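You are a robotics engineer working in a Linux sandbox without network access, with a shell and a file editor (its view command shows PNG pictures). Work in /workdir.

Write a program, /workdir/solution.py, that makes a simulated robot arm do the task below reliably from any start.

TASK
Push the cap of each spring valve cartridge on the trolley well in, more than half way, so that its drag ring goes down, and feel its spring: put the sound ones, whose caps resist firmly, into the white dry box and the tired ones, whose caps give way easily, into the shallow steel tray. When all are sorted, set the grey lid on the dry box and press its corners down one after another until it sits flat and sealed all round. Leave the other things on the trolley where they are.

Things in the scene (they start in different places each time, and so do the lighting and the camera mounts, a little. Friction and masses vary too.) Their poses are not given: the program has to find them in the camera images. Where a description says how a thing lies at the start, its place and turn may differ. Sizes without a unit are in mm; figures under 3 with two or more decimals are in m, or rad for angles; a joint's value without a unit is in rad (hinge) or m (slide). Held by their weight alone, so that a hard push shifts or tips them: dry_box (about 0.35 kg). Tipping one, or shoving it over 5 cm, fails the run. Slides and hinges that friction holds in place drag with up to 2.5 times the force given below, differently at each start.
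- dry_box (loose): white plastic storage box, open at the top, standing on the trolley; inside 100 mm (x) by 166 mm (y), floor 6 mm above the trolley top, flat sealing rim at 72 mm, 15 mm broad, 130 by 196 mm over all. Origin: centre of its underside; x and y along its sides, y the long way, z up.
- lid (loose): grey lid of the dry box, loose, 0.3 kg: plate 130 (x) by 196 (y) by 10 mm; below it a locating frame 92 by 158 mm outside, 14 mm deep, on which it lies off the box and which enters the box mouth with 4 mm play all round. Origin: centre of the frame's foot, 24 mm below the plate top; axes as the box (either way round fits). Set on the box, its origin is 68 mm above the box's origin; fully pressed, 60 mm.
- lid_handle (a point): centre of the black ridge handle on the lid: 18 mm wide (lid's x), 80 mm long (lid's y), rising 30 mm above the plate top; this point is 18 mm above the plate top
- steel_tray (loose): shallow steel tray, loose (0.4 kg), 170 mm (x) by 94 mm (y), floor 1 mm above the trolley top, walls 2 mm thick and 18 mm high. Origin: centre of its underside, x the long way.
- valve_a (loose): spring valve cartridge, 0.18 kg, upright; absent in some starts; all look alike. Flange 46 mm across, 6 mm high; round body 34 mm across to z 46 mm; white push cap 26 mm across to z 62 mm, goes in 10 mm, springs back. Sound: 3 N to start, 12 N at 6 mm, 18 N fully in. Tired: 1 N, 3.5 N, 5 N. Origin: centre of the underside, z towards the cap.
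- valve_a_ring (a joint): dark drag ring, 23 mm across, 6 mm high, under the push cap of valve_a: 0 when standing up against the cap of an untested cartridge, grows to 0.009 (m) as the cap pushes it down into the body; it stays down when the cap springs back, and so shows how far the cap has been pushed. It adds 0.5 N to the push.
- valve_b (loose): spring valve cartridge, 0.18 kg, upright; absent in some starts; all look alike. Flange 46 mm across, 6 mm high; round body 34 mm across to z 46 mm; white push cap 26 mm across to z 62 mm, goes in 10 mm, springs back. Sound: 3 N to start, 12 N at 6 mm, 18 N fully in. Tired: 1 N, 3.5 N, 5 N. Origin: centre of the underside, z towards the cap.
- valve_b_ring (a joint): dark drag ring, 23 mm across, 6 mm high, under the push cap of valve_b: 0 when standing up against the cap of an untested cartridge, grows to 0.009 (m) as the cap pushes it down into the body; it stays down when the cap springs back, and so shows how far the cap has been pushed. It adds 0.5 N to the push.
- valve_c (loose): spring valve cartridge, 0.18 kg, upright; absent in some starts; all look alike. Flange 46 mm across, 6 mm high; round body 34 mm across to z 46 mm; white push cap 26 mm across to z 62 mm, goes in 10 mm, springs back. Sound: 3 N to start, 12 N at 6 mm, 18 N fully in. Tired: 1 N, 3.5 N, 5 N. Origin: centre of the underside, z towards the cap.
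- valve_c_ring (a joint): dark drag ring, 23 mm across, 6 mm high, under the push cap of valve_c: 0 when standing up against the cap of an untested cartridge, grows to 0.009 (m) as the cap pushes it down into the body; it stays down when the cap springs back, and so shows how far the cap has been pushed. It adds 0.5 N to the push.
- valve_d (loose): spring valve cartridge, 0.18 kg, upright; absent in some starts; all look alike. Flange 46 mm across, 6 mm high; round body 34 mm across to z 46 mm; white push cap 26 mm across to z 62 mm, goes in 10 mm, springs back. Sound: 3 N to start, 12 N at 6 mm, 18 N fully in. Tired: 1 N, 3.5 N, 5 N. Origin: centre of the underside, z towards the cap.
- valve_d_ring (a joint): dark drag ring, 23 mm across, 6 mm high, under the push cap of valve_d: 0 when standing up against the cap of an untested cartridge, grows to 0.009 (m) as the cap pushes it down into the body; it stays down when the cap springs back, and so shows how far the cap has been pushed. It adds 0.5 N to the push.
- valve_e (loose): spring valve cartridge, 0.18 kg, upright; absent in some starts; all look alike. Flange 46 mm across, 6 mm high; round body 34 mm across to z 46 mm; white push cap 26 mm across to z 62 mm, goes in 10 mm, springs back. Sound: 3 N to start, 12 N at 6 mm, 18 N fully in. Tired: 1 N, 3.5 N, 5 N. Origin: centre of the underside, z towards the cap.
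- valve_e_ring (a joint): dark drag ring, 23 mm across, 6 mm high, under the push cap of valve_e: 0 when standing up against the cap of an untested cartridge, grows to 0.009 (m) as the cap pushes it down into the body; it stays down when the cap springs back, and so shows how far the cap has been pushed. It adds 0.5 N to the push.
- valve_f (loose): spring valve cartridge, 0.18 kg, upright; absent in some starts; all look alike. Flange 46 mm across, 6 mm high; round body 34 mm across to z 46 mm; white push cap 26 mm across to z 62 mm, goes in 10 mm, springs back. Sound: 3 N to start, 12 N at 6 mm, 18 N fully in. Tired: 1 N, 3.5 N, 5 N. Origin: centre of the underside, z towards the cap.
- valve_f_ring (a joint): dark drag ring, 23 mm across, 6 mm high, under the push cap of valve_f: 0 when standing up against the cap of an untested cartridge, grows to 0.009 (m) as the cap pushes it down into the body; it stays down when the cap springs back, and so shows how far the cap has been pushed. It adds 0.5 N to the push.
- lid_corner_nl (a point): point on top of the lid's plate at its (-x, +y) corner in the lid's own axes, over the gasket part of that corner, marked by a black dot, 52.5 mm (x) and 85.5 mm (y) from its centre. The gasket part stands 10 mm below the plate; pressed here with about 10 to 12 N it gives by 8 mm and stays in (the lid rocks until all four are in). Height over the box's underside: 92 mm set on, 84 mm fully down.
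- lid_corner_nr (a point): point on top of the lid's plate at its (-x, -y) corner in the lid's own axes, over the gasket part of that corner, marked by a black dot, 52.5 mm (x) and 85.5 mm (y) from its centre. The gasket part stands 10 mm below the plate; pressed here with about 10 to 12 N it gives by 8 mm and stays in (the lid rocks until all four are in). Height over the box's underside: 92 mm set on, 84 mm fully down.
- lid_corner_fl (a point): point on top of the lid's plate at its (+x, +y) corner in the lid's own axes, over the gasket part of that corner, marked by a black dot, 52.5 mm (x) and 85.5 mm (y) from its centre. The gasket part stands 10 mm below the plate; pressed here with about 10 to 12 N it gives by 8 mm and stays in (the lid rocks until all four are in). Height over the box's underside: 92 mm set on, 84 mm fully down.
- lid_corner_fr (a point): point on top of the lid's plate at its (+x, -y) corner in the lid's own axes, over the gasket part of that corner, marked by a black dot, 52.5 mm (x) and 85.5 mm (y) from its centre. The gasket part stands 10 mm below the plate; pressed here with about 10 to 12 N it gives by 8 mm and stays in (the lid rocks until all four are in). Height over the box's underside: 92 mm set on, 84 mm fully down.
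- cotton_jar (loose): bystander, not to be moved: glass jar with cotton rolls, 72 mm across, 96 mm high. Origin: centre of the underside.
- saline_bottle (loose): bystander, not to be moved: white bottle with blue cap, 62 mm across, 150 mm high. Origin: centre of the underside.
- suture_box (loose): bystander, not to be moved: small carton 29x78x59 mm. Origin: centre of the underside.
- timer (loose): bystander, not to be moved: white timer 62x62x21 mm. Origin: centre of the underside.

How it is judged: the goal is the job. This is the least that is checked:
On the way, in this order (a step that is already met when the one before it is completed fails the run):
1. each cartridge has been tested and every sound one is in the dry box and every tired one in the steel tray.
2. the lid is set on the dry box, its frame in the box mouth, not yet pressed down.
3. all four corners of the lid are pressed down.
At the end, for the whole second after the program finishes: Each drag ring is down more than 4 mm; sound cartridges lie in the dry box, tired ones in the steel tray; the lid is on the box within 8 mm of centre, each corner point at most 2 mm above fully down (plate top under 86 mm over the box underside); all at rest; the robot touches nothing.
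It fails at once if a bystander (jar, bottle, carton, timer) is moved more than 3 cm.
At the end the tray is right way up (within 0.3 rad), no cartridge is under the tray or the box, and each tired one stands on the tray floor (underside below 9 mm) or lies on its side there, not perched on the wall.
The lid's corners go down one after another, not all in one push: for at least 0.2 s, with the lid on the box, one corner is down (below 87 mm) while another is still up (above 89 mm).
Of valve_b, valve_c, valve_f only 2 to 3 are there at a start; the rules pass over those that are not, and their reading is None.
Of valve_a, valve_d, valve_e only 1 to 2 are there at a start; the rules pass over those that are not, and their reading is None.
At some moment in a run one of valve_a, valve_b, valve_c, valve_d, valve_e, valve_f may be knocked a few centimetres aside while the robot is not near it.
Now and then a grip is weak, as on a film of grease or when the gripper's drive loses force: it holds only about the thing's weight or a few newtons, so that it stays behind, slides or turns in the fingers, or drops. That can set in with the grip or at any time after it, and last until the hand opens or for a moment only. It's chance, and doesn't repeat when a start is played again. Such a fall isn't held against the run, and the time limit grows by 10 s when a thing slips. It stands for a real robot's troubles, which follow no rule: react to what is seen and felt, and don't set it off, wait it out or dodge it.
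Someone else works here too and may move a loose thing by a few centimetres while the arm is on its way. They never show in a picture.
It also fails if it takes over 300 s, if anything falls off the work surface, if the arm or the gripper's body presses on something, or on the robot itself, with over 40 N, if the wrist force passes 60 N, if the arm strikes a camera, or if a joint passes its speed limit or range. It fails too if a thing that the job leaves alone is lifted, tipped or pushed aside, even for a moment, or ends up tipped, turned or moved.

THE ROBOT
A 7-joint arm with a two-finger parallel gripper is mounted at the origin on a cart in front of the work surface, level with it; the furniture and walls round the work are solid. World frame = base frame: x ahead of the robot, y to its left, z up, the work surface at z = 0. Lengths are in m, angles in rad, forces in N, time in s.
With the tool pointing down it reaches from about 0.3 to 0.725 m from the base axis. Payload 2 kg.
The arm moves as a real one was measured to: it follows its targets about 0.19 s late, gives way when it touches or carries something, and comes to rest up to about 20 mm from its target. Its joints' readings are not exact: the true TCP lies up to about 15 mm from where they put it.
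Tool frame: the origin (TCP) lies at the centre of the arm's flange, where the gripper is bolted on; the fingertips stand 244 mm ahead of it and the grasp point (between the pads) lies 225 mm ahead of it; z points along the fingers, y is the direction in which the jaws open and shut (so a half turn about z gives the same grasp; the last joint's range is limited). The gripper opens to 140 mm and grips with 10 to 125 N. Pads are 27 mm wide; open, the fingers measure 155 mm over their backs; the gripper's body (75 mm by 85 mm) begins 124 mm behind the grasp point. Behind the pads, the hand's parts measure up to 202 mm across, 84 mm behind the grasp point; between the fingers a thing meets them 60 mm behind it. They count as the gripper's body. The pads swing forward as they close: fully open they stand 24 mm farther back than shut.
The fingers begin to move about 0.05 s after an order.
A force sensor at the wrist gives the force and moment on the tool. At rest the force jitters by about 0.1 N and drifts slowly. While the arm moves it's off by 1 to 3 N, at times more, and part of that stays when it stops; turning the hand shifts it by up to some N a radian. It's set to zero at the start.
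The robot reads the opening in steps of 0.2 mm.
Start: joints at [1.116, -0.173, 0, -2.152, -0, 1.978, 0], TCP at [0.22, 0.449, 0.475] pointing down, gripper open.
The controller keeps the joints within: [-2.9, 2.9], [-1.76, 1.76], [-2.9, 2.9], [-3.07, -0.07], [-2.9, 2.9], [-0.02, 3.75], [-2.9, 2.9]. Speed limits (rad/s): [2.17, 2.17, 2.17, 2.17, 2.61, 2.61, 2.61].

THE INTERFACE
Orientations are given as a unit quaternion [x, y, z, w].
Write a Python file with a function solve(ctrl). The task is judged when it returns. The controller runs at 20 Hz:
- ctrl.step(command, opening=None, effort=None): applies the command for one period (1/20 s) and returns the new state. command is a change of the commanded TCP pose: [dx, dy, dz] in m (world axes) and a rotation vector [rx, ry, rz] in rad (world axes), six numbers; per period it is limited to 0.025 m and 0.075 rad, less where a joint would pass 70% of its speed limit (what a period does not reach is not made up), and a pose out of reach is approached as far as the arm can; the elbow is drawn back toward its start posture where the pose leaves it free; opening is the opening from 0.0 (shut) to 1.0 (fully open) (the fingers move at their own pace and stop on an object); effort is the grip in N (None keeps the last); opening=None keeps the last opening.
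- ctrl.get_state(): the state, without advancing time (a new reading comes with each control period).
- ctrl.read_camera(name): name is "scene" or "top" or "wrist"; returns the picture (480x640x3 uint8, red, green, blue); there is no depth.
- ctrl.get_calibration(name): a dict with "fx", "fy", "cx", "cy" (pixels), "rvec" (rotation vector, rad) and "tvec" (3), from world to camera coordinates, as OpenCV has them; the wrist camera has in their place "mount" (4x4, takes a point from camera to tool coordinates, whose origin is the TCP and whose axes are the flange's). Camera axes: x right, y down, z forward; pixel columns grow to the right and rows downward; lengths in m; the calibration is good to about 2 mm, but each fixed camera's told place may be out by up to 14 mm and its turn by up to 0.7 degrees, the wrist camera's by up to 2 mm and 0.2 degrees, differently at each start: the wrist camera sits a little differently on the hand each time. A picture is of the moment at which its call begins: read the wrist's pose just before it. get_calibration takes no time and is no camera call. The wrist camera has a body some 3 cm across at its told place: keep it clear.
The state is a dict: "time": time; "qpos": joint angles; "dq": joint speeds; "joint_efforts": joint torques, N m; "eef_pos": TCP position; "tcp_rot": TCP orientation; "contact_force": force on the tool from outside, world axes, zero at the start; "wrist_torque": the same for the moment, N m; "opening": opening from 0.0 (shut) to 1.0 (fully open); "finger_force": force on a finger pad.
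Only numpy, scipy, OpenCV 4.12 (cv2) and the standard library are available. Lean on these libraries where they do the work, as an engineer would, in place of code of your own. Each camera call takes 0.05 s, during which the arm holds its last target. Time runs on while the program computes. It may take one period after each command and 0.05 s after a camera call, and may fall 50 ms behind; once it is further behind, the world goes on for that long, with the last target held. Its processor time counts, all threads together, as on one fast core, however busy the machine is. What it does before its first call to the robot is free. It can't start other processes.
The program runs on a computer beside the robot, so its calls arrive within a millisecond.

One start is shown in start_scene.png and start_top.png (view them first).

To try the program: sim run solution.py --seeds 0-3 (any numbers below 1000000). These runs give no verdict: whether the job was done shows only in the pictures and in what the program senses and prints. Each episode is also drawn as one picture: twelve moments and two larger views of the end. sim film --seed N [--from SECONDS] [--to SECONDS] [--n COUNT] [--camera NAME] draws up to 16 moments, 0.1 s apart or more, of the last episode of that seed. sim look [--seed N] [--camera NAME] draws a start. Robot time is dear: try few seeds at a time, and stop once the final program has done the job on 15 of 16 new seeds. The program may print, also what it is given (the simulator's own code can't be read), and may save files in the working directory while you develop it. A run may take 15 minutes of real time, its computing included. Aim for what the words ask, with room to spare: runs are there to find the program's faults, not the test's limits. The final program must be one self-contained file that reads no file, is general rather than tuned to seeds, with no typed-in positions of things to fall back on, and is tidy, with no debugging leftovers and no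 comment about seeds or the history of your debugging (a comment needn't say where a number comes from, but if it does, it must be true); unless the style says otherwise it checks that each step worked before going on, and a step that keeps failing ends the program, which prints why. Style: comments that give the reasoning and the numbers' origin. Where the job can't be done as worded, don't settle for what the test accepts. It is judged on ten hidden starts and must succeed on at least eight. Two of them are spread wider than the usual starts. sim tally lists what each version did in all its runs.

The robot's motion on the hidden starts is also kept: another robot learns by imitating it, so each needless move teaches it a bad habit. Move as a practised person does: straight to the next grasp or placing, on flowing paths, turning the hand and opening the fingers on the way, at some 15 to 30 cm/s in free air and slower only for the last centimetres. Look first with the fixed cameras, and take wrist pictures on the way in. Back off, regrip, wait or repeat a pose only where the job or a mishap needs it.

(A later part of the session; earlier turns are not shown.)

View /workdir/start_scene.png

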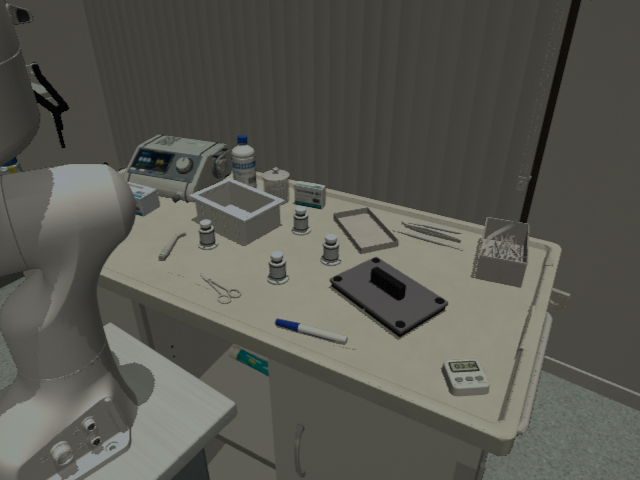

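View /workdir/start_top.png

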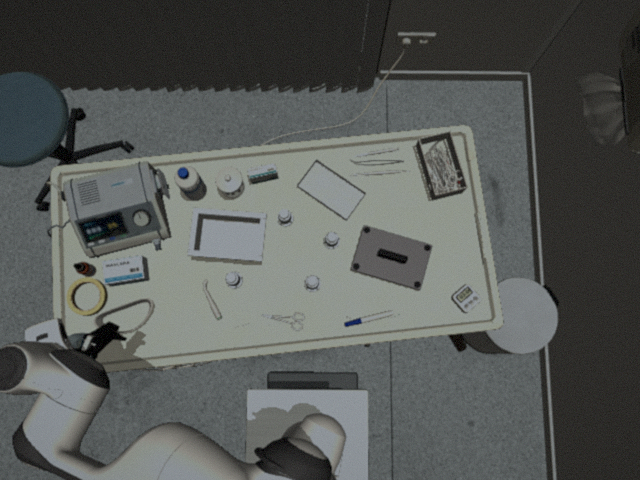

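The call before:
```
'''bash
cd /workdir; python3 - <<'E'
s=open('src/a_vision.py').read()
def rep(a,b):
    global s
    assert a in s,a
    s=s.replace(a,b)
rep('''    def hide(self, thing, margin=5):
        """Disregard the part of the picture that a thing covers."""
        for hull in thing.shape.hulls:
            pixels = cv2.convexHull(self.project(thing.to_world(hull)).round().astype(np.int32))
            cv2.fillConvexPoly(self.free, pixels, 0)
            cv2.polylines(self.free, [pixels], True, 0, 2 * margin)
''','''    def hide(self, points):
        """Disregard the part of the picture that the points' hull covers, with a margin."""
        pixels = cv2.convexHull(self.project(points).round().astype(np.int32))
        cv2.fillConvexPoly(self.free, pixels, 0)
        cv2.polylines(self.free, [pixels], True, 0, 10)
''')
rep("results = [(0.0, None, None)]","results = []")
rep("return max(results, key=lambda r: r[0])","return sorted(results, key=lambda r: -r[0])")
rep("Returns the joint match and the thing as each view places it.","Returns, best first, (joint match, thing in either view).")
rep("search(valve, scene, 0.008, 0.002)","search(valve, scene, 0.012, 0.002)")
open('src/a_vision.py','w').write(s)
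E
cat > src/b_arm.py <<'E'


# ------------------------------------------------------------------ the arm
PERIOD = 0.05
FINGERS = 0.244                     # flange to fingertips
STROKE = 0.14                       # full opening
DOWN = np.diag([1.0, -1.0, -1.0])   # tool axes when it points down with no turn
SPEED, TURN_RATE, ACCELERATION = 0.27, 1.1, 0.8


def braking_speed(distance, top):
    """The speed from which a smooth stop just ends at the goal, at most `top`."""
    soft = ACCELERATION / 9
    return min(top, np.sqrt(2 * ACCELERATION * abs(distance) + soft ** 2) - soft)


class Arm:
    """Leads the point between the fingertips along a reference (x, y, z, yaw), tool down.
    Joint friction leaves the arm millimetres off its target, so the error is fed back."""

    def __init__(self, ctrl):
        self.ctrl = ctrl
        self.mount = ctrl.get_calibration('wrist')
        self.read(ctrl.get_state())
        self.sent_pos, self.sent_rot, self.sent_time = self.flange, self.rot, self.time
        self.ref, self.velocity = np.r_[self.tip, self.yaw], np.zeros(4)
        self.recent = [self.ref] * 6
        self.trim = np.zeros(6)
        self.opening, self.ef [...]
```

```text
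seed 1: ran (27.12 s, 0.42 s of it while the program computed)
  peaks (forces smoothed over 0.04 s; joint_speed as a share of its limit): {'wrist_N': 25.83, 'joint_speed': 0.49}
  printed:
    t 0.475
    valve
    1.73 [457.6 295.5 102.6] [640.1 172.3   0.5] 0.000 0.33 0.40 0.030 [-0.  0.]
    2.02 [521.4 251.6  99.2] [647.3 164.4   0.3] 0.000 0.60 1.00 0.028 [-0.  0.]
    2.33 [586.9 206.2  99.1] [644.9 164.8   0.4] 0.000 0.54 1.00 0.028 [-0.  0.]
    2.62 [640.8 165.2  98.7] [643.  164.1   8.2] 0.000 0.60 1.00 0.024 [-0.  0.]
    2.92 [651.1 166.   95.8] [643.7 162.8  13.3] 0.000 0.63 1.00 0.020 [-0.  0.]
    6.58 [644.1 158.3  80.6] [644.  162.2  14.1] 0.000 0.56 1.00 0.032 [-0.  0.]
    valve
    7.17 [609.7 122.5  99.2] [516.2  -0.7  10. ] -0.000 0.62 0.99 0.024 [-0.  0.]
    7.47 [550.8  57.5 101.6] [515.6  -0.7   5.4] -0.000 0.43 1.00 0.024 [-0.  0.]
    7.78 [511.7   3.9 103.8] [515.8  -2.6  10.4] -0.000 0.62 1.00 0.024 [-0.  0.]
    8.07 [506.2  -1.5 100.3] [516.1  -3.2  11.5] -0.000 0.64 1.00 0.032 [-0.  0.]
    11.57 [516.8   2.5  76.4] [515.7  -2.7   8.9] -0.000 0.66 1.00 0.024 [-0.  0.]
    valve
    11.97 [518.3  -4.7 101.3] [ 521.9 -141.5    7.5] -0.000 0.47 0.93 0.020 [-0.  0.]
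    12.28 [513.4 -63.4 102.5] [ 522.5 -141.4   10.1] -0.000 0.56 1.00 0.021 [-0.  0.]
    12.57 [ 510.6 -134.3  103.5] [ 521.4 -143.1   10.9] -0.000 0.61 1.00 0.024 [-0.  0.]
    12.88 [ 520.9 -141.    98.5] [ 521.4 -143.6   12. ] -0.000 0.64 1.00 0.019 [-0.  0.]
    16.62 [ 524.4 -137.7   77.6] [ 521.3 -144.2   15.1] 0.000 0.68 1.00 0.020 [-0.  0.]
    box
    17.77 [497.7  57.  112. ] [512.6 219.7   7.8] 0.123 0.85 0.20 0.032 [ 4.4 11.7]
    18.07 [490.9 126.  113.2] [513.2 221.3   9.8] 0.122 0.84 0.39 0.032 [-5.  18.1]
    18.38 [490.6 210.3 114.4] [513.6 225.7   6.1] 0.118 0.83 0.67 0.036 [-19.6   8.8]
    18.68 [509.2 268.5 107.6] [513.3 225.8   6.6] 0.118 0.83 0.77 0.036 [-23.8   5.5]
    18.98 [516.6 281.1 105.6] [513.2 225.8   6.5] 0.118 0.83 0.76 0.036 [-23.7   5.7]
    19.27 [517.9 279.9 106.7] [513.3 225.8   6.6] 0.118 0.83 0.78 0.035 [-24.2   5.5]
    19.62 [519.1 273.5 109.4] [513.4 225.7   6.5] 0.118 0.83 0.83 0.036 [-24.9   5.2]
    19.93 [515.6 211.2 111. ] [514.  225.6   5.7] 0.116 0.80 0.57 0.030 [-24.5   4.2]
    20.23 [511.1 166.3 112.9] [514.  225.2   5.7] 0.120 0.66 0.42 0.034 [-25.4   3.9]
    20.52 [509.8 168.4 110.8] [513.6 225.    5.9] 0.124 0.68 0.42 0.028 [-23.5   3.8]
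    lid
    22.02 [509.6 -89.4 113.5] [ 539.1 -263.6   -2.3] 1.507 0.28 0.43 0.024 [1.  1.5]
    22.32 [ 512.4 -166.9  113.4] [ 539.1 -265.7    5.4] 1.479 0.78 0.74 0.028 [-7.2  6.4]
    22.62 [ 524.7 -236.2  108.8] [ 538.9 -266.8    4.4] 1.479 0.87 0.86 0.032 [-13.1  11.3]
    22.93 [ 539.8 -269.2  107.7] [ 538.8 -266.9    3.9] 1.478 0.61 0.72 0.034 [-13.1  16.1]
    23.23 [ 543.7 -270.5  107.3] [ 538.7 -267.1    3.9] 1.478 0.61 0.70 0.028 [-12.   18.2]
    23.73 [ 541.9 -269.4  105.3] [ 538.5 -267.2    3.9] 1.478 0.63 0.70 0.028 [-10.5  25.2]
    24.02 [ 532.1 -265.5   89. ] [ 538.9 -267.3    4. ] 1.479 0.61 0.70 0.037 [-10.2  22.6]
    24.32 [ 535.1 -266.2   80.6] [ 539.5 -266.2    3.9] 1.481 0.76 0.73 0.039 [-9.1 24.5]
    24.62 [ 538.7 -263.9   79.3] [ 539.5 -268.5    4.5] 1.480 0.84 0.83 0.037 [-8.8 21.1]
    24.93 [ 538.3 -265.1   79.4] [ 539.3 -269.     4.2] 1.478 0.84 0.82 0.030 [-15.9  19.3]
    25.23 [ 539.8 -268.7   79.7] [ 539.3 -269.1    4.2] 1.478 0.78 0.78 0.029 [-17.4  15.9]
    25.52 [ 541.5 -269.5   79.4] [ 539.3 -269.1    4.2] 1.479 0.79 0.78 0.028 [-17.3  15.6]
seed 1 drawn, picture: /workdir/pics/film_26_1.png
1 run
1.82 [511.8 257.3 100. ] [481.1 280.1 102.4] [23.5 10. ] [1.4 0.6 1.2] [16.9 -1.6 -0.8 -1.2  1.6 29.8] 55
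1.88 [523.1 249.9 100. ] [491.5 272.7 101.6] [20.8  7.6] [1.2 0.7 0.9] [16.3 -1.7 -1.2 -2.9  5.7 29.3] 55
1.93 [534.4 242.5 100. ] [501.  265.8 100.6] [17.7  4.7] [0.4 1.  0.2] [15.6 -1.6 -1.5 -4.2  9.4 29.2] 55
1.98 [545.7 235.1 100. ] [510.8 258.9  99.7] [13.8  2.3] [-0.3  1.4 -0. ] [15.1 -1.5 -1.6 -5.1 12.5 29.4] 55
2.02 [557.  227.7 100. ] [521.4 251.6  99.2] [10.2  0.2] [ 0.1  1.  -0.5] [15.1 -1.7 -1.5 -5.5 14.9 29.5] 55
2.12 [579.1 212.2 100. ] [543.9 236.2  98.7] [ 4.7 -3. ] [0.8 1.2 0.2] [15.6 -2.1 -1.3 -5.2 16.1 29.6] 55
2.17 [590.2 204.4 100. ] [554.5 228.8  98.4] [ 3.4 -4.2] [ 1.8  1.3 -0.5] [15.9 -2.3 -1.1 -4.7 16.9 29.4] 55
2.23 [600.7 197.1 100. ] [564.5 221.7  98.2] [ 2.1 -5.3] [ 1.1  1.9 -0.4] [16.  -2.2 -0.8 -3.9 17.5 29.4] 55
2.27 [609.9 190.6 100. ] [575.3 214.3  98.5] [ 1.  -5.8] [0.6 1.6 0.3] [16.2 -2.3 -0.5 -3.  17.9 29.4] 55
2.33 [617.9 185.  100. ] [586.9 206.2  99.1] [ 0.6 -5.9] [0.7 1.1 0.1] [16.7 -2.5 -0.2 -2.  18.1 29.1] 55
2.42 [629.6 176.2 100. ] [610.  189.  100.2] [ 0.7 -6.7] [ 1.6 -0.2  0.4] [17.  -2.6 -0.2 -0.9 18.2 28.7] 55
2.48 [633.9 173.  100. ] [619.7 181.2 100.2] [ 1.  -7.3] [ 1.5 -0.1 -0.2] [16.9 -2.3 -0.2  0.3 18.3 28.3] 55
2.52 [637.2 170.5 100. ] [627.8 174.5  99.9] [ 0.3 -8.3] [0.9 0.6 0.6] [16.2 -1.4 -0.2  1.6 18.5 27.9] 55
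2.58 [639.8 168.6 100. ] [635.  169.1  99.4] [-0.5 -8.7] [ 1.6  0.5 -0.2] [15.3 -0.3 -0.2  3.  18.5 27.5] 55
2.62 [641.6 167.2 100. ] [640.8 165.2  98.7] [-1.2 -8.9] [1.6 0.2 0.4] [14.2  0.7 -0.1  4.5 18.4 27.1] 55
2.73 [642.5 165.3 100. ] [648.1 162.   96.9] [-2.5 -8.1] [ 1.3 -0.2 -0.3] [13.2  1.8  0.3  6.1 18.1 26.6] 55
2.77 [642.7 164.8 100. ] [650.  162.2  96.2] [-3.2 -7.4] [ 0.9  0.4 -0.1] [12.1  2.8  0.8  7.5 17.7 25.9] 55
2.83 [642.8 164.5 100. ] [650.9 163.1  95.7] [-3.7 -6.3] [ 1.1  0.7 -0.3] [11.1  3.8  1.5  8.8 17.1 25.1] 55
2.88 [642.9 164.3 100. ] [651.1 164.5  95.6] [-3.9 -4.6] [ 0.9  1.  -0.4] [10.   4.4  2.3  9.9 16.4 24.2] 55
2.92 [642.9 164.3 100. ] [651.1 166.   95.8] [-3.9 -2.7] [ 0.4  0.8 -0.1] [ 9.   4.6  3.  10.7 15.8 23.1] 55
3.02 [643.4 163.3  93.6] [650.8 168.4  95.8] [-4.4  0.5] [0.8 0.7 0.3] [ 7.9  4.1  3.8 10.9 15.  21.7] 55
3.08 [643.6 163.   90.8] [650.7 168.9  95.7] [-4.8  1.7] [0.4 1.  0.2] [ 6.9  3.4  4.5 10.8 14.3 20.2] 45
3.12 [643.6 162.9  88.8] [650.6 169.1  95.5] [-5.3  2.8] [0.4 1.1 0.1] [ 5.8  2.6  5.1 10.5 13.4 18.5] 33
3.17 [643.7 162.8  87.4] [650.5 168.7  95.3] [-6.   3.9] [0.8 1.1 0.3] [ 4.8  1.6  5.4 10.  12.5 17. ] 20
3.23 [643.7 162.8  86.6] [650.2 167.9  94.7] [-7.5  4.9] [1.2 1.  0.3] [ 3.7  0.7  5.2  9.3 11.5 15.6] 8
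3.27 [643.7 162.8  86. ] [649.5 166.8  93.7] [-9.9  5.6] [1.1 0.9 0.2] [ 2.7 -0.1  4.6  8.4 10.1 14.4] 0
3.33 [643.7 162.8  85.7] [648.2 165.6  92.2] [-13.3   6.1] [0.6 1.  0.2] [ 1.6 -0.8  3.8  7.4  8.4 13.6] 0
3.38 [643.7 162.8  85.6] [646.6 164.4  90.3] [-17.3   6.4] [0.5 0.7 0. ] [ 0.8 -1.3  3.   6.4  6.1 13.2] 0
3.42 [643.7 162.8  84.1] [645.3 163.6  88.3] [-20.1   6.9] [1.  1.  0.2] [ 0.3 -1.6  3.   5.2  3.1 13. ] 0
3.48 [643.7 162.8  82.6] [644.4 163.2  86.2] [-20.8   7.5] [1.  0.7 0.1] [ 0.  -1.7  3.   4.  -0.4 13. ] 0
3.52 [643.7 162.8  81.1] [644.1 163.   84.2] [-19.8   7.4] [ 0.6  0.8 -0.2] [-0.1 -1.8  3.   2.7 -4.1 13.2] 0
3.58 [643.7 162.8  79.6] [644.1 163.   82.3] [-17.5   6.8] [ 1.   0.7 -0.3] [-0.2 -1.8  3.   1.4 -7.6 13.2] 0
3.62 [643.7 162.8  78.1] [644.3 163.2  80.5] [-14.5   5.9] [ 1.   0.6 -0.6] [ -0.2  -1.9   3.    0.2 -10.6  13. ] 0
3.67 [643.7 162.8  76.6] [644.5 163.5  78.7] [-11.3   4.9] [ 0.5  0.7 -0.3] [ -0.3  -1.9   3.   -0.8 -13.2  12.3] 0
3.73 [643.7 162.8  75.1] [644.6 163.8  77. ] [-8.4  4. ] [ 1.   1.2 -0.5] [ -0.5  -2.1   3.   -1.7 -15.1  11.2] 0
3.77 [643.7 162.8  73.6] [644.5 164.1  75.3] [-6.1  3.3] [ 0.7  1.3 -0.3] [ -0.6  -2.2   3.   -2.4 -16.6   9.6] 0
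3.83 [643.7 162.8  72.1] [644.3 164.3  73.6] [-4.3  2.8] [ 0.7  1.2 -0.6] [ -0.8  -2.5   3.   -3.  -17.7   7.5] 0
3.88 [643.7 162.8  70.6] [644.1 164.4  72. ] [-3.1  2.5] [ 0.4  1.3 -0.3] [ -0.9  -2.8   3.   -3.5 -18.4   5.2] 0
3.92 [643.7 162.8  69.1] [644.1 164.3  70.7] [-1.4  2.6] [0.2 1.1 2.1] [ -1.   -3.    3.   -3.9 -18.9   2.6] -0
3.98 [643.7 162.8  67.6] [644.  164.3  70. ] [-0.4  3.1] [0.1 1.3 2.3] [ -1.   -3.3   3.   -4.4 -19.2  -0.1] -0
4.03 [643.7 162.8  66.1] [644.  164.3  69.6] [0.5 3.8] [-0.3  1.2  2.7] [ -1.1  -3.6   3.   -4.9 -19.3  -3. ] -0
4.08 [643.7 162.8  64.6] [644.  164.3  69.3] [1.3 4.5] [0.2 1.6 2.6] [ -1.1  -3.9   3.   -5.6 -19.2  -5.7] -0
4.12 [643.7 162.8  63.1] [644.  164.3  68.9] [2.  5.1] [0.1 1.4 2.9] [ -1.2  -4.1   3.   -6.4 -18.9  -8.1] -0
4.17 [643.7 162.8  61.6] [644.1 164.3  68.4] [2.6 5.3] [0.5 1.6 3.2] [ -1.3  -4.4   3.   -7.3 -18.6 -10.2] -0
4.22 [643.7 162.8  60.1] [644.1 164.3  67.8] [3.3 5.3] [0.6 1.5 3.1] [ -1.3  -4.6   3.   -8.2 -18.1 -11.9] -0
4.28 [643.7 162.8  58.6] [644.1 164.3  67.2] [4.1 5.2] [0.6 1.7 3.4] [ -1.4  -4.9   3.   -9.1 -17.6 -13.3] -0
4.33 [643.7 162.8  57.1] [644.1 164.3  66.6] [4.9 4.9] [0.5 1.8 3.7] [ -1.5  -5.2   3.  -10.  -16.8 -14.3] -0
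4.38 [643.7 162.8  55.6] [644.1 164.3  66.1] [5.6 4.5] [0.7 2.  3.9] [ -1.5  -5.4   3.  -10.9 -16.  -15.1] -0
4.42 [643.7 162.8  54.1] [644.1 164.3  65.6] [6.2 4.3] [0.7 1.6 4.1] [ -1.6  -5.7   3.  -11.7 -15.  -15.6] -0
4.47 [643.7 162.8  52.6] [644.1 164.3  65.1] [6.8 4.1] [0.8 1.8 4.3] [ -1.7  -6.    3.  -12.4 -13.9 -16. ] -0
4.53 [643.7 162.8  51.1] [644.1 164.2  64.7] [7.2 4.1] [1.3 2.  4.3] [ -1.7  -6.2   3.  -13.1 -12.7 -16.3] -0
4.58 [643.7 162.8  49.6] [644.  164.2  64.3] [7.6 4.1] [1.6 2.  4.6] [ -1.8  -6.5   3.  -13.9 -11.5 -16.5] -0
4.62 [643.7 162.8  48.1] [644.  164.2  63.9] [7.9 4.2] [1.5 2.  4.8] [ -1.8  -6.8   3.  -14.6 -10.1 -16.6] -0
4.67 [643.7 162.8  46.6] [644.  164.2  63.5] [8.1 4.4] [1.3 2.  4.9] [ -1.9  -7.    3.  -15.3  -8.8 -16.7] 0
4.72 [643.7 162.8  45.1] [644.  164.1  63.1] [8.2 4.5] [1.5 2.3 5.1] [ -2.   -7.2   3.  -16.1  -7.4 -16.8] 0
4.78 [643.7 162.8  43.6] [643.9 164.1  62.7] [8.3 4.6] [1.6 2.5 5.6] [ -2.   -7.5   3.  -16.9  -5.9 -16.8] 0
4.83 [643.7 162.8  42.1] [643.9 164.1  62.2] [8.  4.6] [1.8 2.7 5.7] [ -2.   -7.7   3.  -17.7  -4.5 -16.9] 0
4.88 [643.7 162.8  40.6] [644.  164.2  61.8] [8.2 4.9] [-0.3  2.  10.1] [ -2.1  -7.9   3.  -18.5  -3.1 -16.9] -0
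4.92 [643.7 162.8  39.1] [644.  164.2  61.7] [8.1 4.6] [-0.   2.2 11.1] [ -2.1  -8.2   3.  -19.4  -1.6 -17. ] -0
4.97 [643.7 162.8  37.6] [644.  164.1  61.7] [8.1 4.3] [ 0.1  2.1 12.7] [ -2.2  -8.4   3.  -20.2  -0.2 -17. ] -0
5.03 [643.7 162.8  36.1] [643.9 164.1  61.6] [8. 4.] [ 0.1  2.3 14.1] [ -2.2  -8.7   3.  -20.9   1.2 -17. ] -0
5.08 [643.7 162.8  34.6] [644.  164.1  61.6] [8.  3.9] [ 0.   2.4 14.7] [ -2.3  -8.9   3.  -21.6   2.6 -17. ] -0
5.12 [643.7 162.8  33.1] [643.9 164.1  61.5] [7.9 3.7] [-0.   2.3 15.5] [ -2.3  -9.2   3.  -22.3   4.  -17. ] -0
5.17 [643.7 162.8  31.6] [644.  164.1  61.5] [7.9 3.6] [-0.3  2.4 16.1] [ -2.4  -9.4   3.  -23.    5.4 -17. ] -0
5.22 [643.7 162.8  30.1] [644.  164.1  61.5] [7.8 3.6] [-0.5  2.4 16.8] [ -2.4  -9.6   3.  -23.6   6.8 -17.1] -0
5.28 [643.7 162.8  28.6] [644.  164.1  61.5] [7.8 3.7] [-0.4  2.5 17.7] [ -2.5  -9.9   3.  -24.2   8.2 -17.1] -0
5.33 [643.7 162.8  27.1] [644.  164.1  61.4] [7.7 3.8] [-0.9  2.4 18.3] [ -2.5 -10.1   3.  -24.9   9.5 -17.1] -0
5.38 [643.7 162.8  25.6] [644.  164.1  61.4] [7.6 3.8] [-1.   2.4 18.7] [ -2.6 -10.3   3.  -25.5  10.9 -17.1] -0
5.42 [643.7 162.8  24.1] [644.  164.   61.4] [7.6 3.9] [-1.1  2.5 19.4] [ -2.6 -10.5   3.  -26.2  12.2 -17.1] -0
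5.47 [643.7 162.8  22.6] [644.  164.   61.3] [7.5 3.9] [-1.4  2.5 20. ] [ -2.7 -10.8   3.  -26.9  13.5 -17.1] -0
5.53 [643.7 162.8  22.6] [644.  164.   61.3] [7.5 3.9] [-1.3  2.4 20.8] [ -2.7 -11.    3.  -27.6  14.9 -17.2] -0
5.58 [643.7 162.8  22.6] [644.  164.   61.3] [7.4 3.8] [-1.6  2.4 21.2] [ -2.7 -11.2   3.  -28.2  16.2 -17.2] -0
5.62 [643.7 162.8  22.6] [644.  164.   61.3] [7.5 3.7] [-1.8  2.5 21.2] [ -2.8 -11.4   3.  -28.9  17.5 -17.2] -0
5.67 [643.7 162.8  22.6] [644.  164.   61.3] [7.5 3.7] [-1.9  2.6 21.4] [ -2.8 -11.6   3.  -29.6  18.8 -17.2] -0
5.72 [643.7 162.8  25.2] [644.  164.   61.3] [7.5 3.6] [-2.3  2.5 21.6] [ -2.9 -11.9   3.  -30.2  20.1 -17.2] -0
5.78 [643.7 162.8  30.4] [644.1 164.   61.3] [7.6 3.4] [-2.6  2.6 21.2] [ -3.  -12.1   3.  -30.8  21.4 -17.2] -0
5.83 [643.7 162.8  38.2] [644.2 164.   61.4] [7.7 3.3] [-2.3  2.3 19.8] [ -3.  -12.3   3.  -31.4  22.7 -17.2] -0
5.88 [643.7 162.8  47.9] [644.1 163.9  61.6] [7.3 3. ] [-1.1  2.7 15.1] [ -3.1 -12.5   3.  -32.   24.1 -17.2] -0
5.92 [643.7 162.8  56.1] [644.1 163.9  61.8] [6.8 2.7] [0.4 3.3 9.5] [ -3.2 -12.7   3.  -32.5  25.3 -17.2] -0
5.97 [643.7 162.8  63. ] [644.  163.6  62.1] [5.8 1.7] [1.1 3.1 5. ] [ -3.3 -12.9   3.  -33.   26.5 -17.3] 0
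6.03 [643.7 162.8  68.6] [643.7 163.   62.7] [3.7 0.3] [1.7 3.1 3.5] [ -3.3 -13.    3.  -33.3  27.5 -17.4] 0
6.08 [643.7 162.8  73.1] [643.6 162.6  64.1] [ 1.  -0.6] [1.9 2.9 3.6] [ -3.3 -13.1   3.  -33.4  28.2 -17.6] 0
6.12 [643.7 162.8  76.4] [643.6 162.2  66.4] [-2.5 -1.9] [1.3 2.8 2.2] [ -3.3 -13.    3.  -33.2  28.4 -17.8] 0
6.17 [643.7 162.8  78.9] [643.3 161.1  68.7] [-6.9 -4.4] [0.7 2.  1.7] [ -3.3 -12.9   3.  -32.9  27.9 -18. ] 0
6.22 [643.7 162.8  80.5] [643.1 159.8  70.8] [-10.9  -7. ] [0.6 2.  1.2] [ -3.2 -12.7   3.  -32.1  26.7 -18.2] 0
6.28 [643.7 162.8  81.7] [642.9 158.4  72.4] [-14.1  -9.6] [0.5 1.  0.3] [ -3.1 -12.1   3.  -30.9  24.8 -18.3] 0
6.33 [643.7 162.8  82.4] [642.9 157.   73.4] [-15.9 -11.4] [ 0.4  0.9 -0.2] [ -3.  -11.4   3.  -29.2  22.3 -18.3] 0
6.38 [643.7 162.8  85.7] [643.2 156.1  74.1] [-15.9 -11.8] [ 0.3  0.8 -0.2] [ -2.8 -10.4   3.9 -27.2  19.6 -18.3] 0
6.42 [643.7 162.8  90. ] [643.4 155.9  74.7] [-15.2 -11.3] [ 0.7  0.8 -0.3] [ -2.7  -9.3   5.  -25.2  16.8 -18.1] 10
6.47 [643.7 162.8  93.3] [643.7 156.2  75.7] [-14.  -10.2] [ 1.1  0.5 -1.1] [ -2.7  -8.3   6.  -23.2  14.1 -17.8] 22
6.53 [643.7 162.8  95.7] [644.  157.1  77.6] [-12.4  -8.8] [ 1.1  0.2 -1. ] [ -2.7  -7.2   7.1 -21.4  11.7 -17.6] 35
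6.58 [643.7 162.8  97.3] [644.1 158.3  80.6] [-10.5  -7.2] [ 0.4  1.  -0.7] [ -2.8  -6.2   8.1 -19.9   9.5 -17.3] 47
6.67 [643.9 162.4  99.1] [644.3 161.3  88.9] [-5.8 -3.3] [0.4 0.6 0. ] [ -2.8  -5.7   9.2 -18.9   8.1 -17.2] 55
6.72 [642.  160.5  99.5] [644.2 162.5  93.2] [-3.4 -1.5] [0.6 0.4 0.5] [ -2.9  -5.4  10.2 -18.4   7.  -17.1] 55
6.78 [638.2 156.8  99.7] [644.  163.2  97. ] [-1.7 -0.4] [0.4 1.2 0.1] [ -3.   -5.4  10.8 -18.1   6.4 -17.2] 55
6.83 [632.5 151.5  99.8] [643.9 163.2 100.2] [-0.4  0.1] [0.4 1.6 0. ] [ -3.1  -5.5  11.  -18.    6.2 -17.2] 55
6.88 [624.9 144.3  99.9] [643.8 162.4 102.7] [0.7 0. ] [1.2 1.8 0.6] [ -3.3  -5.9  10.8 -18.    6.1 -17.4] 55
6.92 [615.3 135.5  99.9] [643.3 160.3 104.2] [ 1.4 -0.4] [1.5 2.3 0.7] [ -3.9  -6.4  10.2 -18.    6.2 -17.4] 55
6.97 [605.4 126.3 100. ] [640.5 156.4 104.5] [-1.5 -2. ] [1.8 2.6 1. ] [ -4.9  -7.3   9.4 -18.    6.4 -17. ] 55
7.03 [595.5 117.1 100. ] [634.9 150.3 103.6] [-8.5 -4.7] [1.8 2.  0.5] [ -6.   -8.4   8.5 -17.6   6.2 -16.1] 55
7.08 [585.6 107.9 100. ] [627.3 142.2 102.2] [-16.2  -7.6] [1.6 2.1 0.8] [ -7.   -9.4   7.9 -16.8   4.7 -14.1] 55
7.12 [575.7  98.8 100. ] [618.9 132.8 100.6] [-21.5  -9.8] [1.2 2.3 0.6] [ -8.1 -10.5   7.5 -15.4   1.9 -10.9] 55
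7.17 [565.8  89.6 100. ] [609.7 122.5  99.2] [-24.3 -10.5] [ 0.9  2.  -0.7] [ -9.1 -11.5   7.4 -13.7  -1.9  -6.4] 55
< truncated lines 153-185 >
...03 [516.1  -3.2  71.8] [514.7  -4.3  74.3] [ 0.2 -5.7] [ 0.7  0.5 -0.2] [ 11.1  -4.7  -1.8 -11.  -16.4  20. ] 0
9.07 [516.1  -3.2  70.3] [515.5  -4.5  73.2] [ 0.8 -6. ] [0.7 0.5 0.1] [ 11.4  -4.5  -1.8 -10.  -16.3  19.5] 0
9.12 [516.1  -3.2  68.8] [516.   -4.7  71.9] [ 1.1 -6.3] [0.4 0.7 0.4] [ 11.5  -4.3  -1.8  -9.  -16.2  19. ] 0
9.18 [516.1  -3.2  67.3] [516.4  -5.   70.5] [ 1.  -6.6] [0.9 0.6 0.3] [ 11.5  -4.   -1.8  -7.9 -16.   18.6] 0
9.22 [516.1  -3.2  65.8] [516.6  -5.2  69. ] [ 0.7 -6.8] [0.5 1.2 3.4] [ 11.5  -3.7  -1.8  -6.7 -15.8  18.2] -0
9.28 [516.1  -3.2  64.3] [516.8  -5.2  68.3] [ 0.5 -6.9] [-0.8  1.1  4.6] [ 11.4  -3.4  -1.8  -5.5 -15.7  17.9] -0
9.32 [516.1  -3.2  62.8] [516.8  -5.1  68.3] [ 0.4 -6.8] [-1.   0.8  4.7] [ 11.3  -3.   -1.8  -4.3 -15.6  17.6] -0
9.38 [516.1  -3.2  61.3] [516.8  -5.2  68.3] [ 0.4 -6.7] [-1.1  0.6  5. ] [ 11.2  -2.7  -1.8  -3.1 -15.6  17.2] -0
9.43 [516.1  -3.2  59.8] [516.9  -5.2  68.3] [ 0.6 -6.6] [-1.2  1.   5.2] [ 11.1  -2.4  -1.8  -2.  -15.5  16.9] -0
9.47 [516.1  -3.2  58.3] [517.   -5.2  68.2] [ 0.8 -6.5] [-1.2  0.7  5.6] [ 10.9  -2.   -1.8  -0.8 -15.4  16.5] -0
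9.53 [516.1  -3.2  56.8] [517.1  -5.2  67.9] [ 0.9 -6.4] [-1.5  0.7  6. ] [ 10.8  -1.7  -1.8   0.3 -15.2  16.1] -0
9.57 [516.1  -3.2  55.3] [517.1  -5.2  67.4] [ 0.9 -6.4] [-1.4  1.   7. ] [ 10.6  -1.3  -1.8   1.5 -15.1  15.8] -0
9.62 [516.1  -3.2  53.8] [517.2  -5.2  66.9] [ 0.7 -6.4] [-1.7  0.6  7.8] [ 10.5  -1.   -1.8   2.6 -14.9  15.4] -0
9.68 [516.1  -3.2  52.3] [517.2  -5.2  66.3] [ 0.4 -6.3] [-1.7  0.7  8.3] [ 10.3  -0.6  -1.8   3.7 -14.8  14.9] -0
9.72 [516.1  -3.2  50.8] [517.2  -5.2  65.8] [ 0.2 -6. ] [-2.   0.3  9.2] [ 10.1  -0.3  -1.8   4.8 -14.7  14.5] -0
9.78 [516.1  -3.2  49.3] [517.3  -5.2  65.3] [ 0.1 -5.4] [-2.8  0.3 10.1] [  9.9   0.1  -1.8   5.8 -14.7  14.1] -0
9.82 [516.1  -3.2  47.8] [517.3  -5.1  64.9] [-0.1 -4.7] [-2.9  0.1 10.6] [  9.7   0.4  -1.8   6.8 -14.7  13.8] -0
9.88 [516.1  -3.2  46.3] [517.3  -5.2  64.5] [-0.2 -4. ] [-3.2  0.  11. ] [  9.5   0.8  -1.8   7.6 -14.7  13.5] -0
9.93 [516.1  -3.2  44.8] [517.4  -5.1  64.1] [-0.3 -3.3] [-3.6 -0.1 11.5] [  9.3   1.1  -1.8   8.3 -14.7  13.2] -0
9.97 [516.1  -3.2  43.3] [517.4  -5.1  63.7] [-0.4 -2.7] [-3.7 -0.3 11.9] [  9.1   1.5  -1.8   8.9 -14.8  13. ] -0
10.03 [516.1  -3.2  41.8] [517.4  -5.1  63.2] [-0.6 -2.3] [-3.9 -0.5 12.7] [  8.9   1.8  -1.8   9.3 -14.8  12.9] -0
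10.07 [516.1  -3.2  40.3] [517.4  -5.1  62.8] [-0.7 -2.1] [-3.7 -0.7 13.5] [  8.7   2.1  -1.8   9.7 -14.9  12.8] -0
10.12 [516.1  -3.2  38.8] [517.4  -5.1  62.3] [-0.7 -1.9] [-4.  -0.7 14.5] [  8.4   2.5  -1.8  10.1 -15.1  12.7] -0
10.18 [516.1  -3.2  37.3] [517.3  -5.1  61.8] [-0.5 -1.8] [-4.1 -0.8 15.2] [  8.2   2.8  -1.8  10.4 -15.2  12.6] -0
10.22 [516.1  -3.2  35.8] [517.3  -5.   61.3] [-0.1 -1.8] [-4.2 -1.2 15.6] [  8.    3.1  -1.8  10.8 -15.3  12.6] -0
10.28 [516.1  -3.2  34.3] [517.2  -5.   60.8] [ 0.5 -1.7] [-4.4 -1.4 16.2] [  7.8   3.5  -1.8  11.1 -15.3  12.5] -0
10.32 [516.1  -3.2  32.8] [517.2  -5.   60.3] [ 1.2 -1.7] [-4.5 -1.5 17. ] [  7.6   3.8  -1.8  11.4 -15.2  12.5] -0
10.38 [516.1  -3.2  31.3] [517.1  -5.   59.9] [ 1.9 -1.6] [-4.6 -1.4 17.6] [  7.4   4.1  -1.8  11.7 -15.   12.4] -0
10.43 [516.1  -3.2  29.8] [517.1  -5.   59.6] [ 2.3 -1.5] [-5.5 -1.5 22.1] [  7.3   4.4  -1.8  11.9 -14.7  12.3] -0
10.47 [516.1  -3.2  28.3] [517.2  -5.   59.7] [ 2.5 -1.4] [-6.2 -1.6 22.4] [  7.1   4.7  -1.8  12.2 -14.3  12.3] -0
10.53 [516.1  -3.2  28.3] [517.2  -5.   59.7] [ 2.5 -1.4] [-6.4 -1.8 22.7] [  6.9   5.   -1.8  12.5 -13.9  12.2] -0
10.57 [516.1  -3.2  28.3] [517.2  -5.   59.7] [ 2.5 -1.3] [-6.3 -1.9 22.9] [  6.7   5.4  -1.8  12.7 -13.4  12.2] -0
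10.62 [516.1  -3.2  28.3] [517.2  -4.9  59.6] [ 2.5 -1.2] [-6.2 -2.  22.9] [  6.6   5.7  -1.8  12.9 -13.   12.1] -0
10.68 [516.1  -3.2  28.3] [517.2  -4.9  59.6] [ 2.5 -1.1] [-6.3 -2.1 23.1] [  6.4   6.   -1.8  13.1 -12.5  12. ] -0
10.72 [516.1  -3.2  30.9] [517.2  -4.9  59.7] [ 2.5 -1. ] [-6.3 -2.4 23. ] [  6.2   6.3  -1.8  13.3 -12.1  12. ] -0
10.78 [516.1  -3.2  36.1] [517.1  -4.9  59.6] [ 2.4 -1. ] [-6.2 -2.5 23.2] [  6.    6.6  -1.8  13.5 -11.7  12. ] -0
10.82 [516.1  -3.2  43.9] [517.2  -4.9  59.6] [ 2.5 -0.9] [-6.4 -2.5 23.2] [  5.9   6.9  -1.8  13.7 -11.3  11.9] -0
10.88 [516.1  -3.2  52.5] [517.2  -4.9  59.8] [ 2.7 -0.8] [-5.4 -2.4 19.6] [  5.7   7.2  -1.8  13.8 -10.8  11.9] -0
10.93 [516.1  -3.2  59.7] [517.3  -4.8  60. ] [ 3.1 -0.7] [-4.8 -2.7 16.3] [  5.5   7.5  -1.8  14.  -10.3  11.9] -0
10.97 [516.1  -3.2  65.6] [517.7  -4.8  60.7] [ 4.5 -0.6] [-4.9 -2.6 15.4] [ 5.3  7.8 -1.8 14.1 -9.8 11.8] -0
11.03 [516.1  -3.2  70.3] [518.   -4.6  62.3] [ 6.2 -0.3] [-4.3 -2.5 13. ] [ 5.   8.  -1.8 14.2 -9.  11.8] 0
11.07 [516.1  -3.2  73.9] [518.1  -4.4  64.6] [7.5 0. ] [-3.4 -2.4 10.3] [ 4.7  8.3 -1.8 14.3 -7.9 11.7] 0
11.12 [516.1  -3.2  76.5] [518.3  -4.1  67.2] [9.2 0.5] [-1.8 -2.   6.5] [ 4.3  8.5 -1.8 14.3 -6.6 11.6] 0
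11.18 [516.1  -3.2  78.4] [518.6  -3.4  69.4] [10.8  0.8] [-1.1 -1.6  4.7] [ 3.9  8.7 -1.8 14.2 -5.  11.4] 0
11.22 [516.1  -3.2  79.6] [518.9  -2.5  70.9] [11.6  1.2] [ 0.3 -0.   0.8] [ 3.5  8.7 -1.8 14.  -3.1 11. ] 0
11.28 [516.1  -3.2  80.4] [519.3  -0.6  71.5] [12.2  2.9] [ 1.   0.6 -0.1] [ 3.   8.6 -1.8 13.8 -1.1 10.3] 0
11.32 [516.1  -3.2  80.9] [519.1   1.2  71.6] [11.   4.1] [ 1.   1.1 -0.2] [ 2.5  8.1 -1.8 13.3  1.1  9.5] 0
11.38 [516.1  -3.2  83.9] [518.5   2.6  71.6] [8.9 4.7] [1.3 1.2 0. ] [ 2.   7.3 -0.7 12.6  3.   8.3] 0
11.43 [516.1  -3.2  88.7] [517.8   3.4  71.7] [6.4 4.8] [ 0.9  1.1 -0.6] [ 1.5  6.3  0.3 11.8  4.5  6.7] 10
11.47 [516.1  -3.2  92.3] [517.1   3.5  72.2] [2.9 4.9] [ 0.7  0.5 -0.9] [ 1.3  5.3  1.4 11.   5.7  4.9] 22
11.53 [516.1  -3.2  95. ] [516.7   3.2  73.7] [-1.  5.] [ 0.7  0.6 -1.2] [ 1.1  4.2  2.4 10.1  6.2  3.1] 35
11.57 [516.1  -3.2  96.8] [516.8   2.5  76.4] [-3.8  5.2] [ 0.6  0.9 -1. ] [1.  3.2 3.5 9.2 6.  1.3] 47
11.68 [515.9  -2.8  98.9] [518.2   0.7  84.4] [-4.6  5.9] [ 0.6  0.2 -0.5] [0.8 2.3 4.5 8.3 5.1 0.2] 55
11.72 [515.8  -2.8  99.4] [519.   -0.1  88.6] [-2.8  6.3] [0.8 0.2 0.2] [ 0.4  1.6  5.6  7.3  4.4 -0.7] 55
11.78 [515.4  -5.3  99.6] [519.5  -0.8  92.4] [-1.   6.6] [ 0.8  0.7 -0.1] [-0.1  1.1  6.6  6.2  3.9 -1.2] 55
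11.82 [514.7 -10.3  99.8] [519.5  -1.1  95.5] [0.8 7. ] [0.8 0.7 0.4] [-0.7  0.7  7.5  5.   3.7 -1.4] 55
11.88 [513.7 -18.   99.9] [519.2  -1.6  98. ] [1.8 7.3] [0.4 1.  0.4] [-1.3  0.4  8.   3.8  3.8 -1.6] 55
11.93 [512.4 -28.3  99.9] [518.8  -2.5  99.9] [2.1 7.5] [0.9 1.5 0.4] [-1.9 -0.1  8.2  2.5  4.1 -1.5] 55
11.97 [510.7 -41.1 100. ] [518.3  -4.7 101.3] [2.  7.7] [0.7 1.4 0.5] [-2.6 -1.   8.2  1.2  4.5 -1.1] 55
12.07 [513.2 -67.8 100. ] [517.4 -15.6 102.5] [1.1 7.8] [ 1.3  2.3 -0.5] [-3.4 -2.   7.8 -0.2  4.8  0.6] 55
12.12 [514.8 -81.1 100. ] [516.8 -24.1 102.5] [0.7 7.7] [ 1.3  2.3 -0.5] [-4.3 -3.1  7.3 -1.5  5.   2.7] 55
12.18 [516.2 -92.8 100. ] [516.2 -34.4 102.5] [0.7 7.6] [0.8 3.5 0.1] [-5.2 -4.1  6.9 -2.9  5.1  5.2] 55
12.22 [ 517.4 -102.9  100. ] [515.1 -47.7 102.5] [0.9 7.4] [0.5 3.6 0.9] [-5.9 -5.2  6.5 -4.2  5.2  7.8] 55
12.28 [ 518.4 -111.7  100. ] [513.4 -63.4 102.5] [1.2 7.1] [ 1.1  2.1 -0.3] [-6.2 -6.2  6.  -5.5  5.4 10.1] 55
12.38 [ 520.2 -125.   100. ] [509.3 -96.1 102.7] [2.3 6.2] [ 0.2 -1.5 -0.3] [-5.4 -7.3  5.6 -6.7  5.6 12.1] 55
12.43 [ 520.9 -129.8  100. ] [ 507.8 -109.6  102.9] [3.2 5.5] [-0.3 -1.4  0.7] [-4.3 -8.3  5.1 -7.8  6.  14.1] 55
12.47 [ 521.4 -133.5  100. ] [ 507.5 -120.3  103.2] [4.6 4.4] [-0.6 -0.8 -0.1] [-3.3 -8.3  4.6 -8.8  6.6 16.2] 55
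12.53 [ 521.8 -136.2  100. ] [ 508.5 -128.6  103.4] [6.3 2.8] [-0.4 -1.   0.7] [-2.2 -7.6  4.1 -9.5  7.4 18.3] 55
12.57 [ 522.1 -138.1  100. ] [ 510.6 -134.3  103.5] [7.8 1.2] [ 0.1 -0.5  0.7] [ -1.2  -6.7   3.4 -10.    8.5  20.1] 55
12.68 [ 521.6 -141.2  100. ] [ 515.6 -139.2  102.5] [ 7.9 -1.6] [0.7 0.4 1. ] [ -0.1  -5.9   2.9 -10.    9.9  21.2] 55
12.72 [ 521.5 -142.   100. ] [ 517.8 -139.8  101.6] [ 6.8 -2.5] [0.6 0.5 0.4] [ 0.9 -5.3  2.4 -9.7 11.3 21.8] 55
12.78 [ 521.5 -142.5  100. ] [ 519.3 -140.2  100.5] [ 4.9 -3. ] [0.5 0.9 0.2] [ 1.7 -4.9  2.2 -9.3 12.5 22.2] 55
12.82 [ 521.4 -142.7  100. ] [ 520.3 -140.7   99.4] [ 2.7 -3.4] [ 0.7  0.8 -0. ] [ 2.1 -4.8  2.1 -8.7 13.4 22.2] 55
12.88 [ 521.4 -142.9  100. ] [ 520.9 -141.    98.5] [ 0.6 -3.5] [ 0.9  0.9 -0.3] [ 2.4 -4.7  2.2 -8.1 13.8 22.1] 55
12.97 [ 521.4 -143.4  100. ] [ 521.7 -141.8   97.6] [-2.4 -3.6] [ 1.1  0.8 -0.1] [ 2.4 -4.9  2.6 -7.5 13.6 21.7] 55
13.03 [ 521.4 -143.4   97.4] [ 521.9 -142.3   97.7] [-3.  -3.6] [0.6 0.8 0.1] [ 2.3 -5.1  3.  -6.9 13.2 21.3] 55
13.07 [ 521.4 -143.5   93.3] [ 522.  -142.9   97.9] [-3.1 -3.7] [0.7 1.2 0.1] [ 2.3 -5.2  3.4 -6.2 12.7 20.9] 45
13.12 [ 521.4 -143.5   90.2] [ 522.  -143.6   98. ] [-2.8 -3.7] [1.  1.  0.5] [ 2.2 -5.2  3.7 -5.6 12.1 20.4] 33
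13.18 [ 521.4 -143.5   87.9] [ 521.7 -144.2   97.7] [-3.3 -3.6] [0.5 0.9 0.5] [ 2.1 -5.1  3.8 -4.9 11.6 20.1] 20
13.22 [ 521.4 -143.6   86.4] [ 521.1 -144.8   96.9] [-4.8 -3.2] [0.7 0.7 0.4] [ 2.  -5.   3.5 -4.3 11.1 19.7] 8
13.28 [ 521.4 -143.6   85.4] [ 520.4 -145.2   95.6] [-7.3 -2.7] [0.9 1.  0.4] [ 2.1 -4.8  2.9 -3.8 10.2 19.5] 0
13.32 [ 521.4 -143.6   84.8] [ 519.5 -145.4   93.8] [-10.6  -2.1] [1.1 1.  0. ] [ 2.3 -4.5  2.  -3.3  9.  19.2] 0
13.38 [ 521.4 -143.6   84.4] [ 518.5 -145.4   91.6] [-14.4  -1.4] [0.9 0.9 0.3] [ 2.6 -4.1  1.  -2.9  7.1 19. ] 0
13.43 [ 521.4 -143.6   84.2] [ 517.6 -145.1   89.4] [-18.4  -0.6] [ 0.7  0.5 -0.3] [ 3.1 -3.8  0.2 -2.7  4.6 18.8] 0
13.47 [ 521.4 -143.6   82.7] [ 517.3 -144.9   87.3] [-20.8  -0.2] [0.3 0.8 0.1] [ 3.8 -3.5  0.2 -2.6  1.4 18.6] 0
13.53 [ 521.4 -143.6   81.2] [ 517.6 -144.7   85.5] [-21.2  -0.4] [ 0.8  0.9 -0.5] [ 4.5 -3.3  0.2 -2.5 -2.3 18.3] 0
13.57 [ 521.4 -143.6   79.7] [ 518.5 -144.6   84. ] [-20.   -0.9] [ 0.5  0.6 -0.2] [ 5.2 -3.1  0.2 -2.5 -6.  17.9] 0
13.62 [ 521.4 -143.6   78.2] [ 519.7 -144.6   82.9] [-17.6  -1.7] [ 0.9  0.8 -0.2] [ 5.7 -2.9  0.2 -2.3 -9.5 17.3] 0
13.68 [ 521.4 -143.6   76.7] [ 521.  -144.7   81.9] [-14.4  -2.7] [0.9 0.7 0.2] [  6.   -2.8   0.2  -2.  -12.6  16.7] 0
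13.72 [ 521.4 -143.6   75.2] [ 522.1 -144.9   80.9] [-11.1  -3.6] [ 0.7  1.  -0.2] [  6.1  -2.5   0.2  -1.6 -15.1  16. ] 0
13.78 [ 521.4 -143.6   73.7] [ 522.8 -145.1   79.8] [-8.3 -4.3] [ 1.2  0.9 -0.2] [  5.9  -2.3   0.2  -0.9 -17.1  15.2] 0
13.82 [ 521.4 -143.6   72.2] [ 523.1 -145.2   78.5] [-6.1 -4.9] [ 1.2  1.  -0.5] [  5.7  -2.    0.2  -0.2 -18.5  14.4] 0
13.88 [ 521.4 -143.6   70.7] [ 522.9 -145.3   77. ] [-4.5 -5.1] [1.  0.8 0.1] [  5.4  -1.7   0.2   0.7 -19.6  13.6] 0
13.93 [ 521.4 -143.6   69.2] [ 522.5 -145.3   75.5] [-3.5 -5. ] [ 0.5  1.  -0.3] [  5.2  -1.4   0.2   1.6 -20.4  12.9] 0
13.97 [ 521.4 -143.6   67.7] [ 522.  -145.2   74. ] [-2.7 -4.4] [0.8 0.9 0.2] [  5.   -1.1   0.2   2.4 -21.   12.3] 0
14.03 [ 521.4 -143.6   66.2] [ 521.6 -145.    72.5] [-2.2 -3.7] [ 0.7  0.5 -0.2] [  4.9  -0.8   0.2   3.2 -21.5  11.9] 0
14.07 [ 521.4 -143.6   64.7] [ 521.1 -144.7   71.1] [-1.8 -2.9] [0.6 1.  0.2] [  4.9  -0.6   0.2   3.9 -21.8  11.6] 0
14.12 [ 521.4 -143.6   63.2] [ 520.8 -144.4   69.6] [-1.3 -2.2] [0.2 0.9 2. ] [  4.9  -0.4   0.2   4.4 -22.2  11.5] 0
14.18 [ 521.4 -143.6   61.7] [ 521.  -144.4   68.9] [-0.2 -2.4] [-0.3  0.9  4.3] [  5.   -0.3   0.2   4.8 -22.4  11.6] -0
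14.22 [ 521.4 -143.6   60.2] [ 521.  -144.4   68.8] [ 0.2 -2.1] [-0.5  0.9  4.8] [  5.1  -0.1   0.2   5.2 -22.4  11.6] -0
14.28 [ 521.4 -143.6   58.7] [ 521.1 -144.5   68.8] [ 0.5 -1.8] [-0.7  0.9  4.8] [  5.2   0.    0.2   5.6 -22.4  11.7] -0
14.32 [ 521.4 -143.6   57.2] [ 521.1 -144.5   68.7] [ 0.8 -1.5] [-0.8  0.8  5.1] [  5.2   0.2   0.2   5.9 -22.3  11.9] -0
14.38 [ 521.4 -143.6   55.7] [ 521.  -144.4   68.4] [ 1.2 -1.3] [-1.1  0.8  5.5] [  5.3   0.3   0.2   6.1 -22.2  12.1] -0
14.43 [ 521.4 -143.6   54.2] [ 521.  -144.4   68. ] [ 1.9 -1.2] [-0.9  0.6  5.8] [  5.4   0.5   0.2   6.4 -22.   12.3] -0
14.47 [ 521.4 -143.6   52.7] [ 521.  -144.4   67.6] [ 2.5 -1.2] [-1.4  0.8  6.3] [  5.4   0.6   0.2   6.6 -21.6  12.5] -0
14.53 [ 521.4 -143.6   51.2] [ 521.  -144.4   67.1] [ 3.  -1.2] [-1.7  0.7  7. ] [  5.5   0.8   0.2   6.8 -21.2  12.7] -0
14.57 [ 521.4 -143.6   49.7] [ 521.1 -144.4   66.6] [ 3.3 -1.2] [-1.6  0.8  7.8] [  5.6   0.9   0.2   7.  -20.7  12.9] -0
14.62 [ 521.4 -143.6   48.2] [ 521.1 -144.4   66.1] [ 3.4 -1.1] [-1.7  0.7  8.5] [  5.6   1.1   0.2   7.2 -20.1  13.1] -0
14.68 [ 521.4 -143.6   46.7] [ 521.1 -144.4   65.7] [ 3.3 -1. ] [-1.8  0.6  9.1] [  5.7   1.2   0.2   7.4 -19.5  13.2] -0
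14.72 [ 521.4 -143.6   45.2] [ 521.1 -144.4   65.2] [ 3.2 -0.9] [-2.2  0.5  9.9] [  5.8   1.4   0.2   7.6 -18.9  13.3] -0
14.78 [ 521.4 -143.6   43.7] [ 521.1 -144.4   64.8] [ 3.1 -0.8] [-2.2  0.5 10.3] [  5.8   1.5   0.2   7.7 -18.3  13.4] -0
14.82 [ 521.4 -143.6   42.2] [ 521.2 -144.4   64.3] [ 2.9 -0.6] [-2.5  0.2 11.3] [  5.9   1.6   0.2   7.9 -17.8  13.5] -0
14.88 [ 521.4 -143.6   40.7] [ 521.2 -144.4   63.9] [ 2.7 -0.5] [-2.6  0.5 11.8] [  5.9   1.8   0.2   8.  -17.3  13.7] -0
14.93 [ 521.4 -143.6   39.2] [ 521.2 -144.4   63.4] [ 2.6 -0.4] [-3.2  0.4 12.6] [  6.    1.9   0.2   8.1 -16.8  13.8] -0
14.97 [ 521.4 -143.6   37.7] [ 521.2 -144.4   62.9] [ 2.4 -0.3] [-3.2  0.3 13.3] [  6.    2.1   0.2   8.1 -16.4  13.9] -0
15.03 [ 521.4 -143.6   36.2] [ 521.2 -144.4   62.5] [ 2.3 -0.1] [-3.4 -0.1 13.9] [  6.1   2.2   0.2   8.2 -15.9  14. ] -0
15.07 [ 521.4 -143.6   34.7] [ 521.2 -144.4   62. ] [ 2.2 -0. ] [-3.5  0.2 14.6] [  6.1   2.4   0.2   8.2 -15.5  14.2] -0
15.12 [ 521.4 -143.6   33.2] [ 521.2 -144.4   61.6] [2.1 0.1] [-4.  -0.2 15.5] [  6.1   2.5   0.2   8.2 -15.1  14.3] -0
15.18 [ 521.4 -143.6   31.7] [ 521.2 -144.4   61.1] [2.  0.2] [-4.1 -0.1 16. ] [  6.2   2.6   0.2   8.2 -14.8  14.5] -0
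15.22 [ 521.4 -143.6   30.2] [ 521.3 -144.4   60.6] [2.1 0.2] [-4.3 -0.1 16.4] [  6.2   2.8   0.2   8.2 -14.4  14.6] -0
15.28 [ 521.4 -143.6   28.7] [ 521.3 -144.3   60.2] [2.1 0.3] [-4.7  0.2 16.9] [  6.2   2.9   0.2   8.1 -14.1  14.7] -0
15.32 [ 521.4 -143.6   27.2] [ 521.3 -144.3   59.9] [2.1 0.4] [-5.4  0.  20. ] [  6.3   3.1   0.2   8.1 -13.7  14.9] -0
15.38 [ 521.4 -143.6   25.7] [ 521.3 -144.4   60. ] [2.3 0.5] [-5.5 -0.2 20.5] [  6.3   3.2   0.2   8.  -13.3  15.1] -0
15.43 [ 521.4 -143.6   24.2] [ 521.3 -144.4   59.9] [2.3 0.6] [-5.6 -0.2 21. ] [  6.3   3.3   0.2   7.9 -12.9  15.2] -0
15.47 [ 521.4 -143.6   22.7] [ 521.3 -144.4   59.9] [2.3 0.7] [-5.9 -0.2 21.5] [  6.3   3.5   0.2   7.8 -12.5  15.4] -0
15.53 [ 521.4 -143.6   21.2] [ 521.3 -144.3   59.9] [2.4 0.8] [-6.2 -0.1 22.5] [  6.4   3.6   0.2   7.7 -12.1  15.6] -0
15.57 [ 521.4 -143.6   21.2] [ 521.3 -144.3   59.9] [2.5 0.9] [-6.5 -0.3 23.5] [  6.4   3.7   0.2   7.5 -11.7  15.8] -0
15.62 [ 521.4 -143.6   21.2] [ 521.4 -144.3   59.9] [2.6 1. ] [-6.6 -0.3 24. ] [  6.4   3.9   0.2   7.4 -11.3  16. ] -0
15.68 [ 521.4 -143.6   21.2] [ 521.3 -144.3   59.9] [2.6 1.1] [-6.8 -0.5 24.4] [  6.4   4.    0.2   7.2 -10.8  16.2] -0
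15.72 [ 521.4 -143.6   21.2] [ 521.3 -144.3   59.8] [2.6 1.2] [-6.8 -0.6 24.4] [  6.4   4.1   0.2   7.  -10.3  16.4] -0
```

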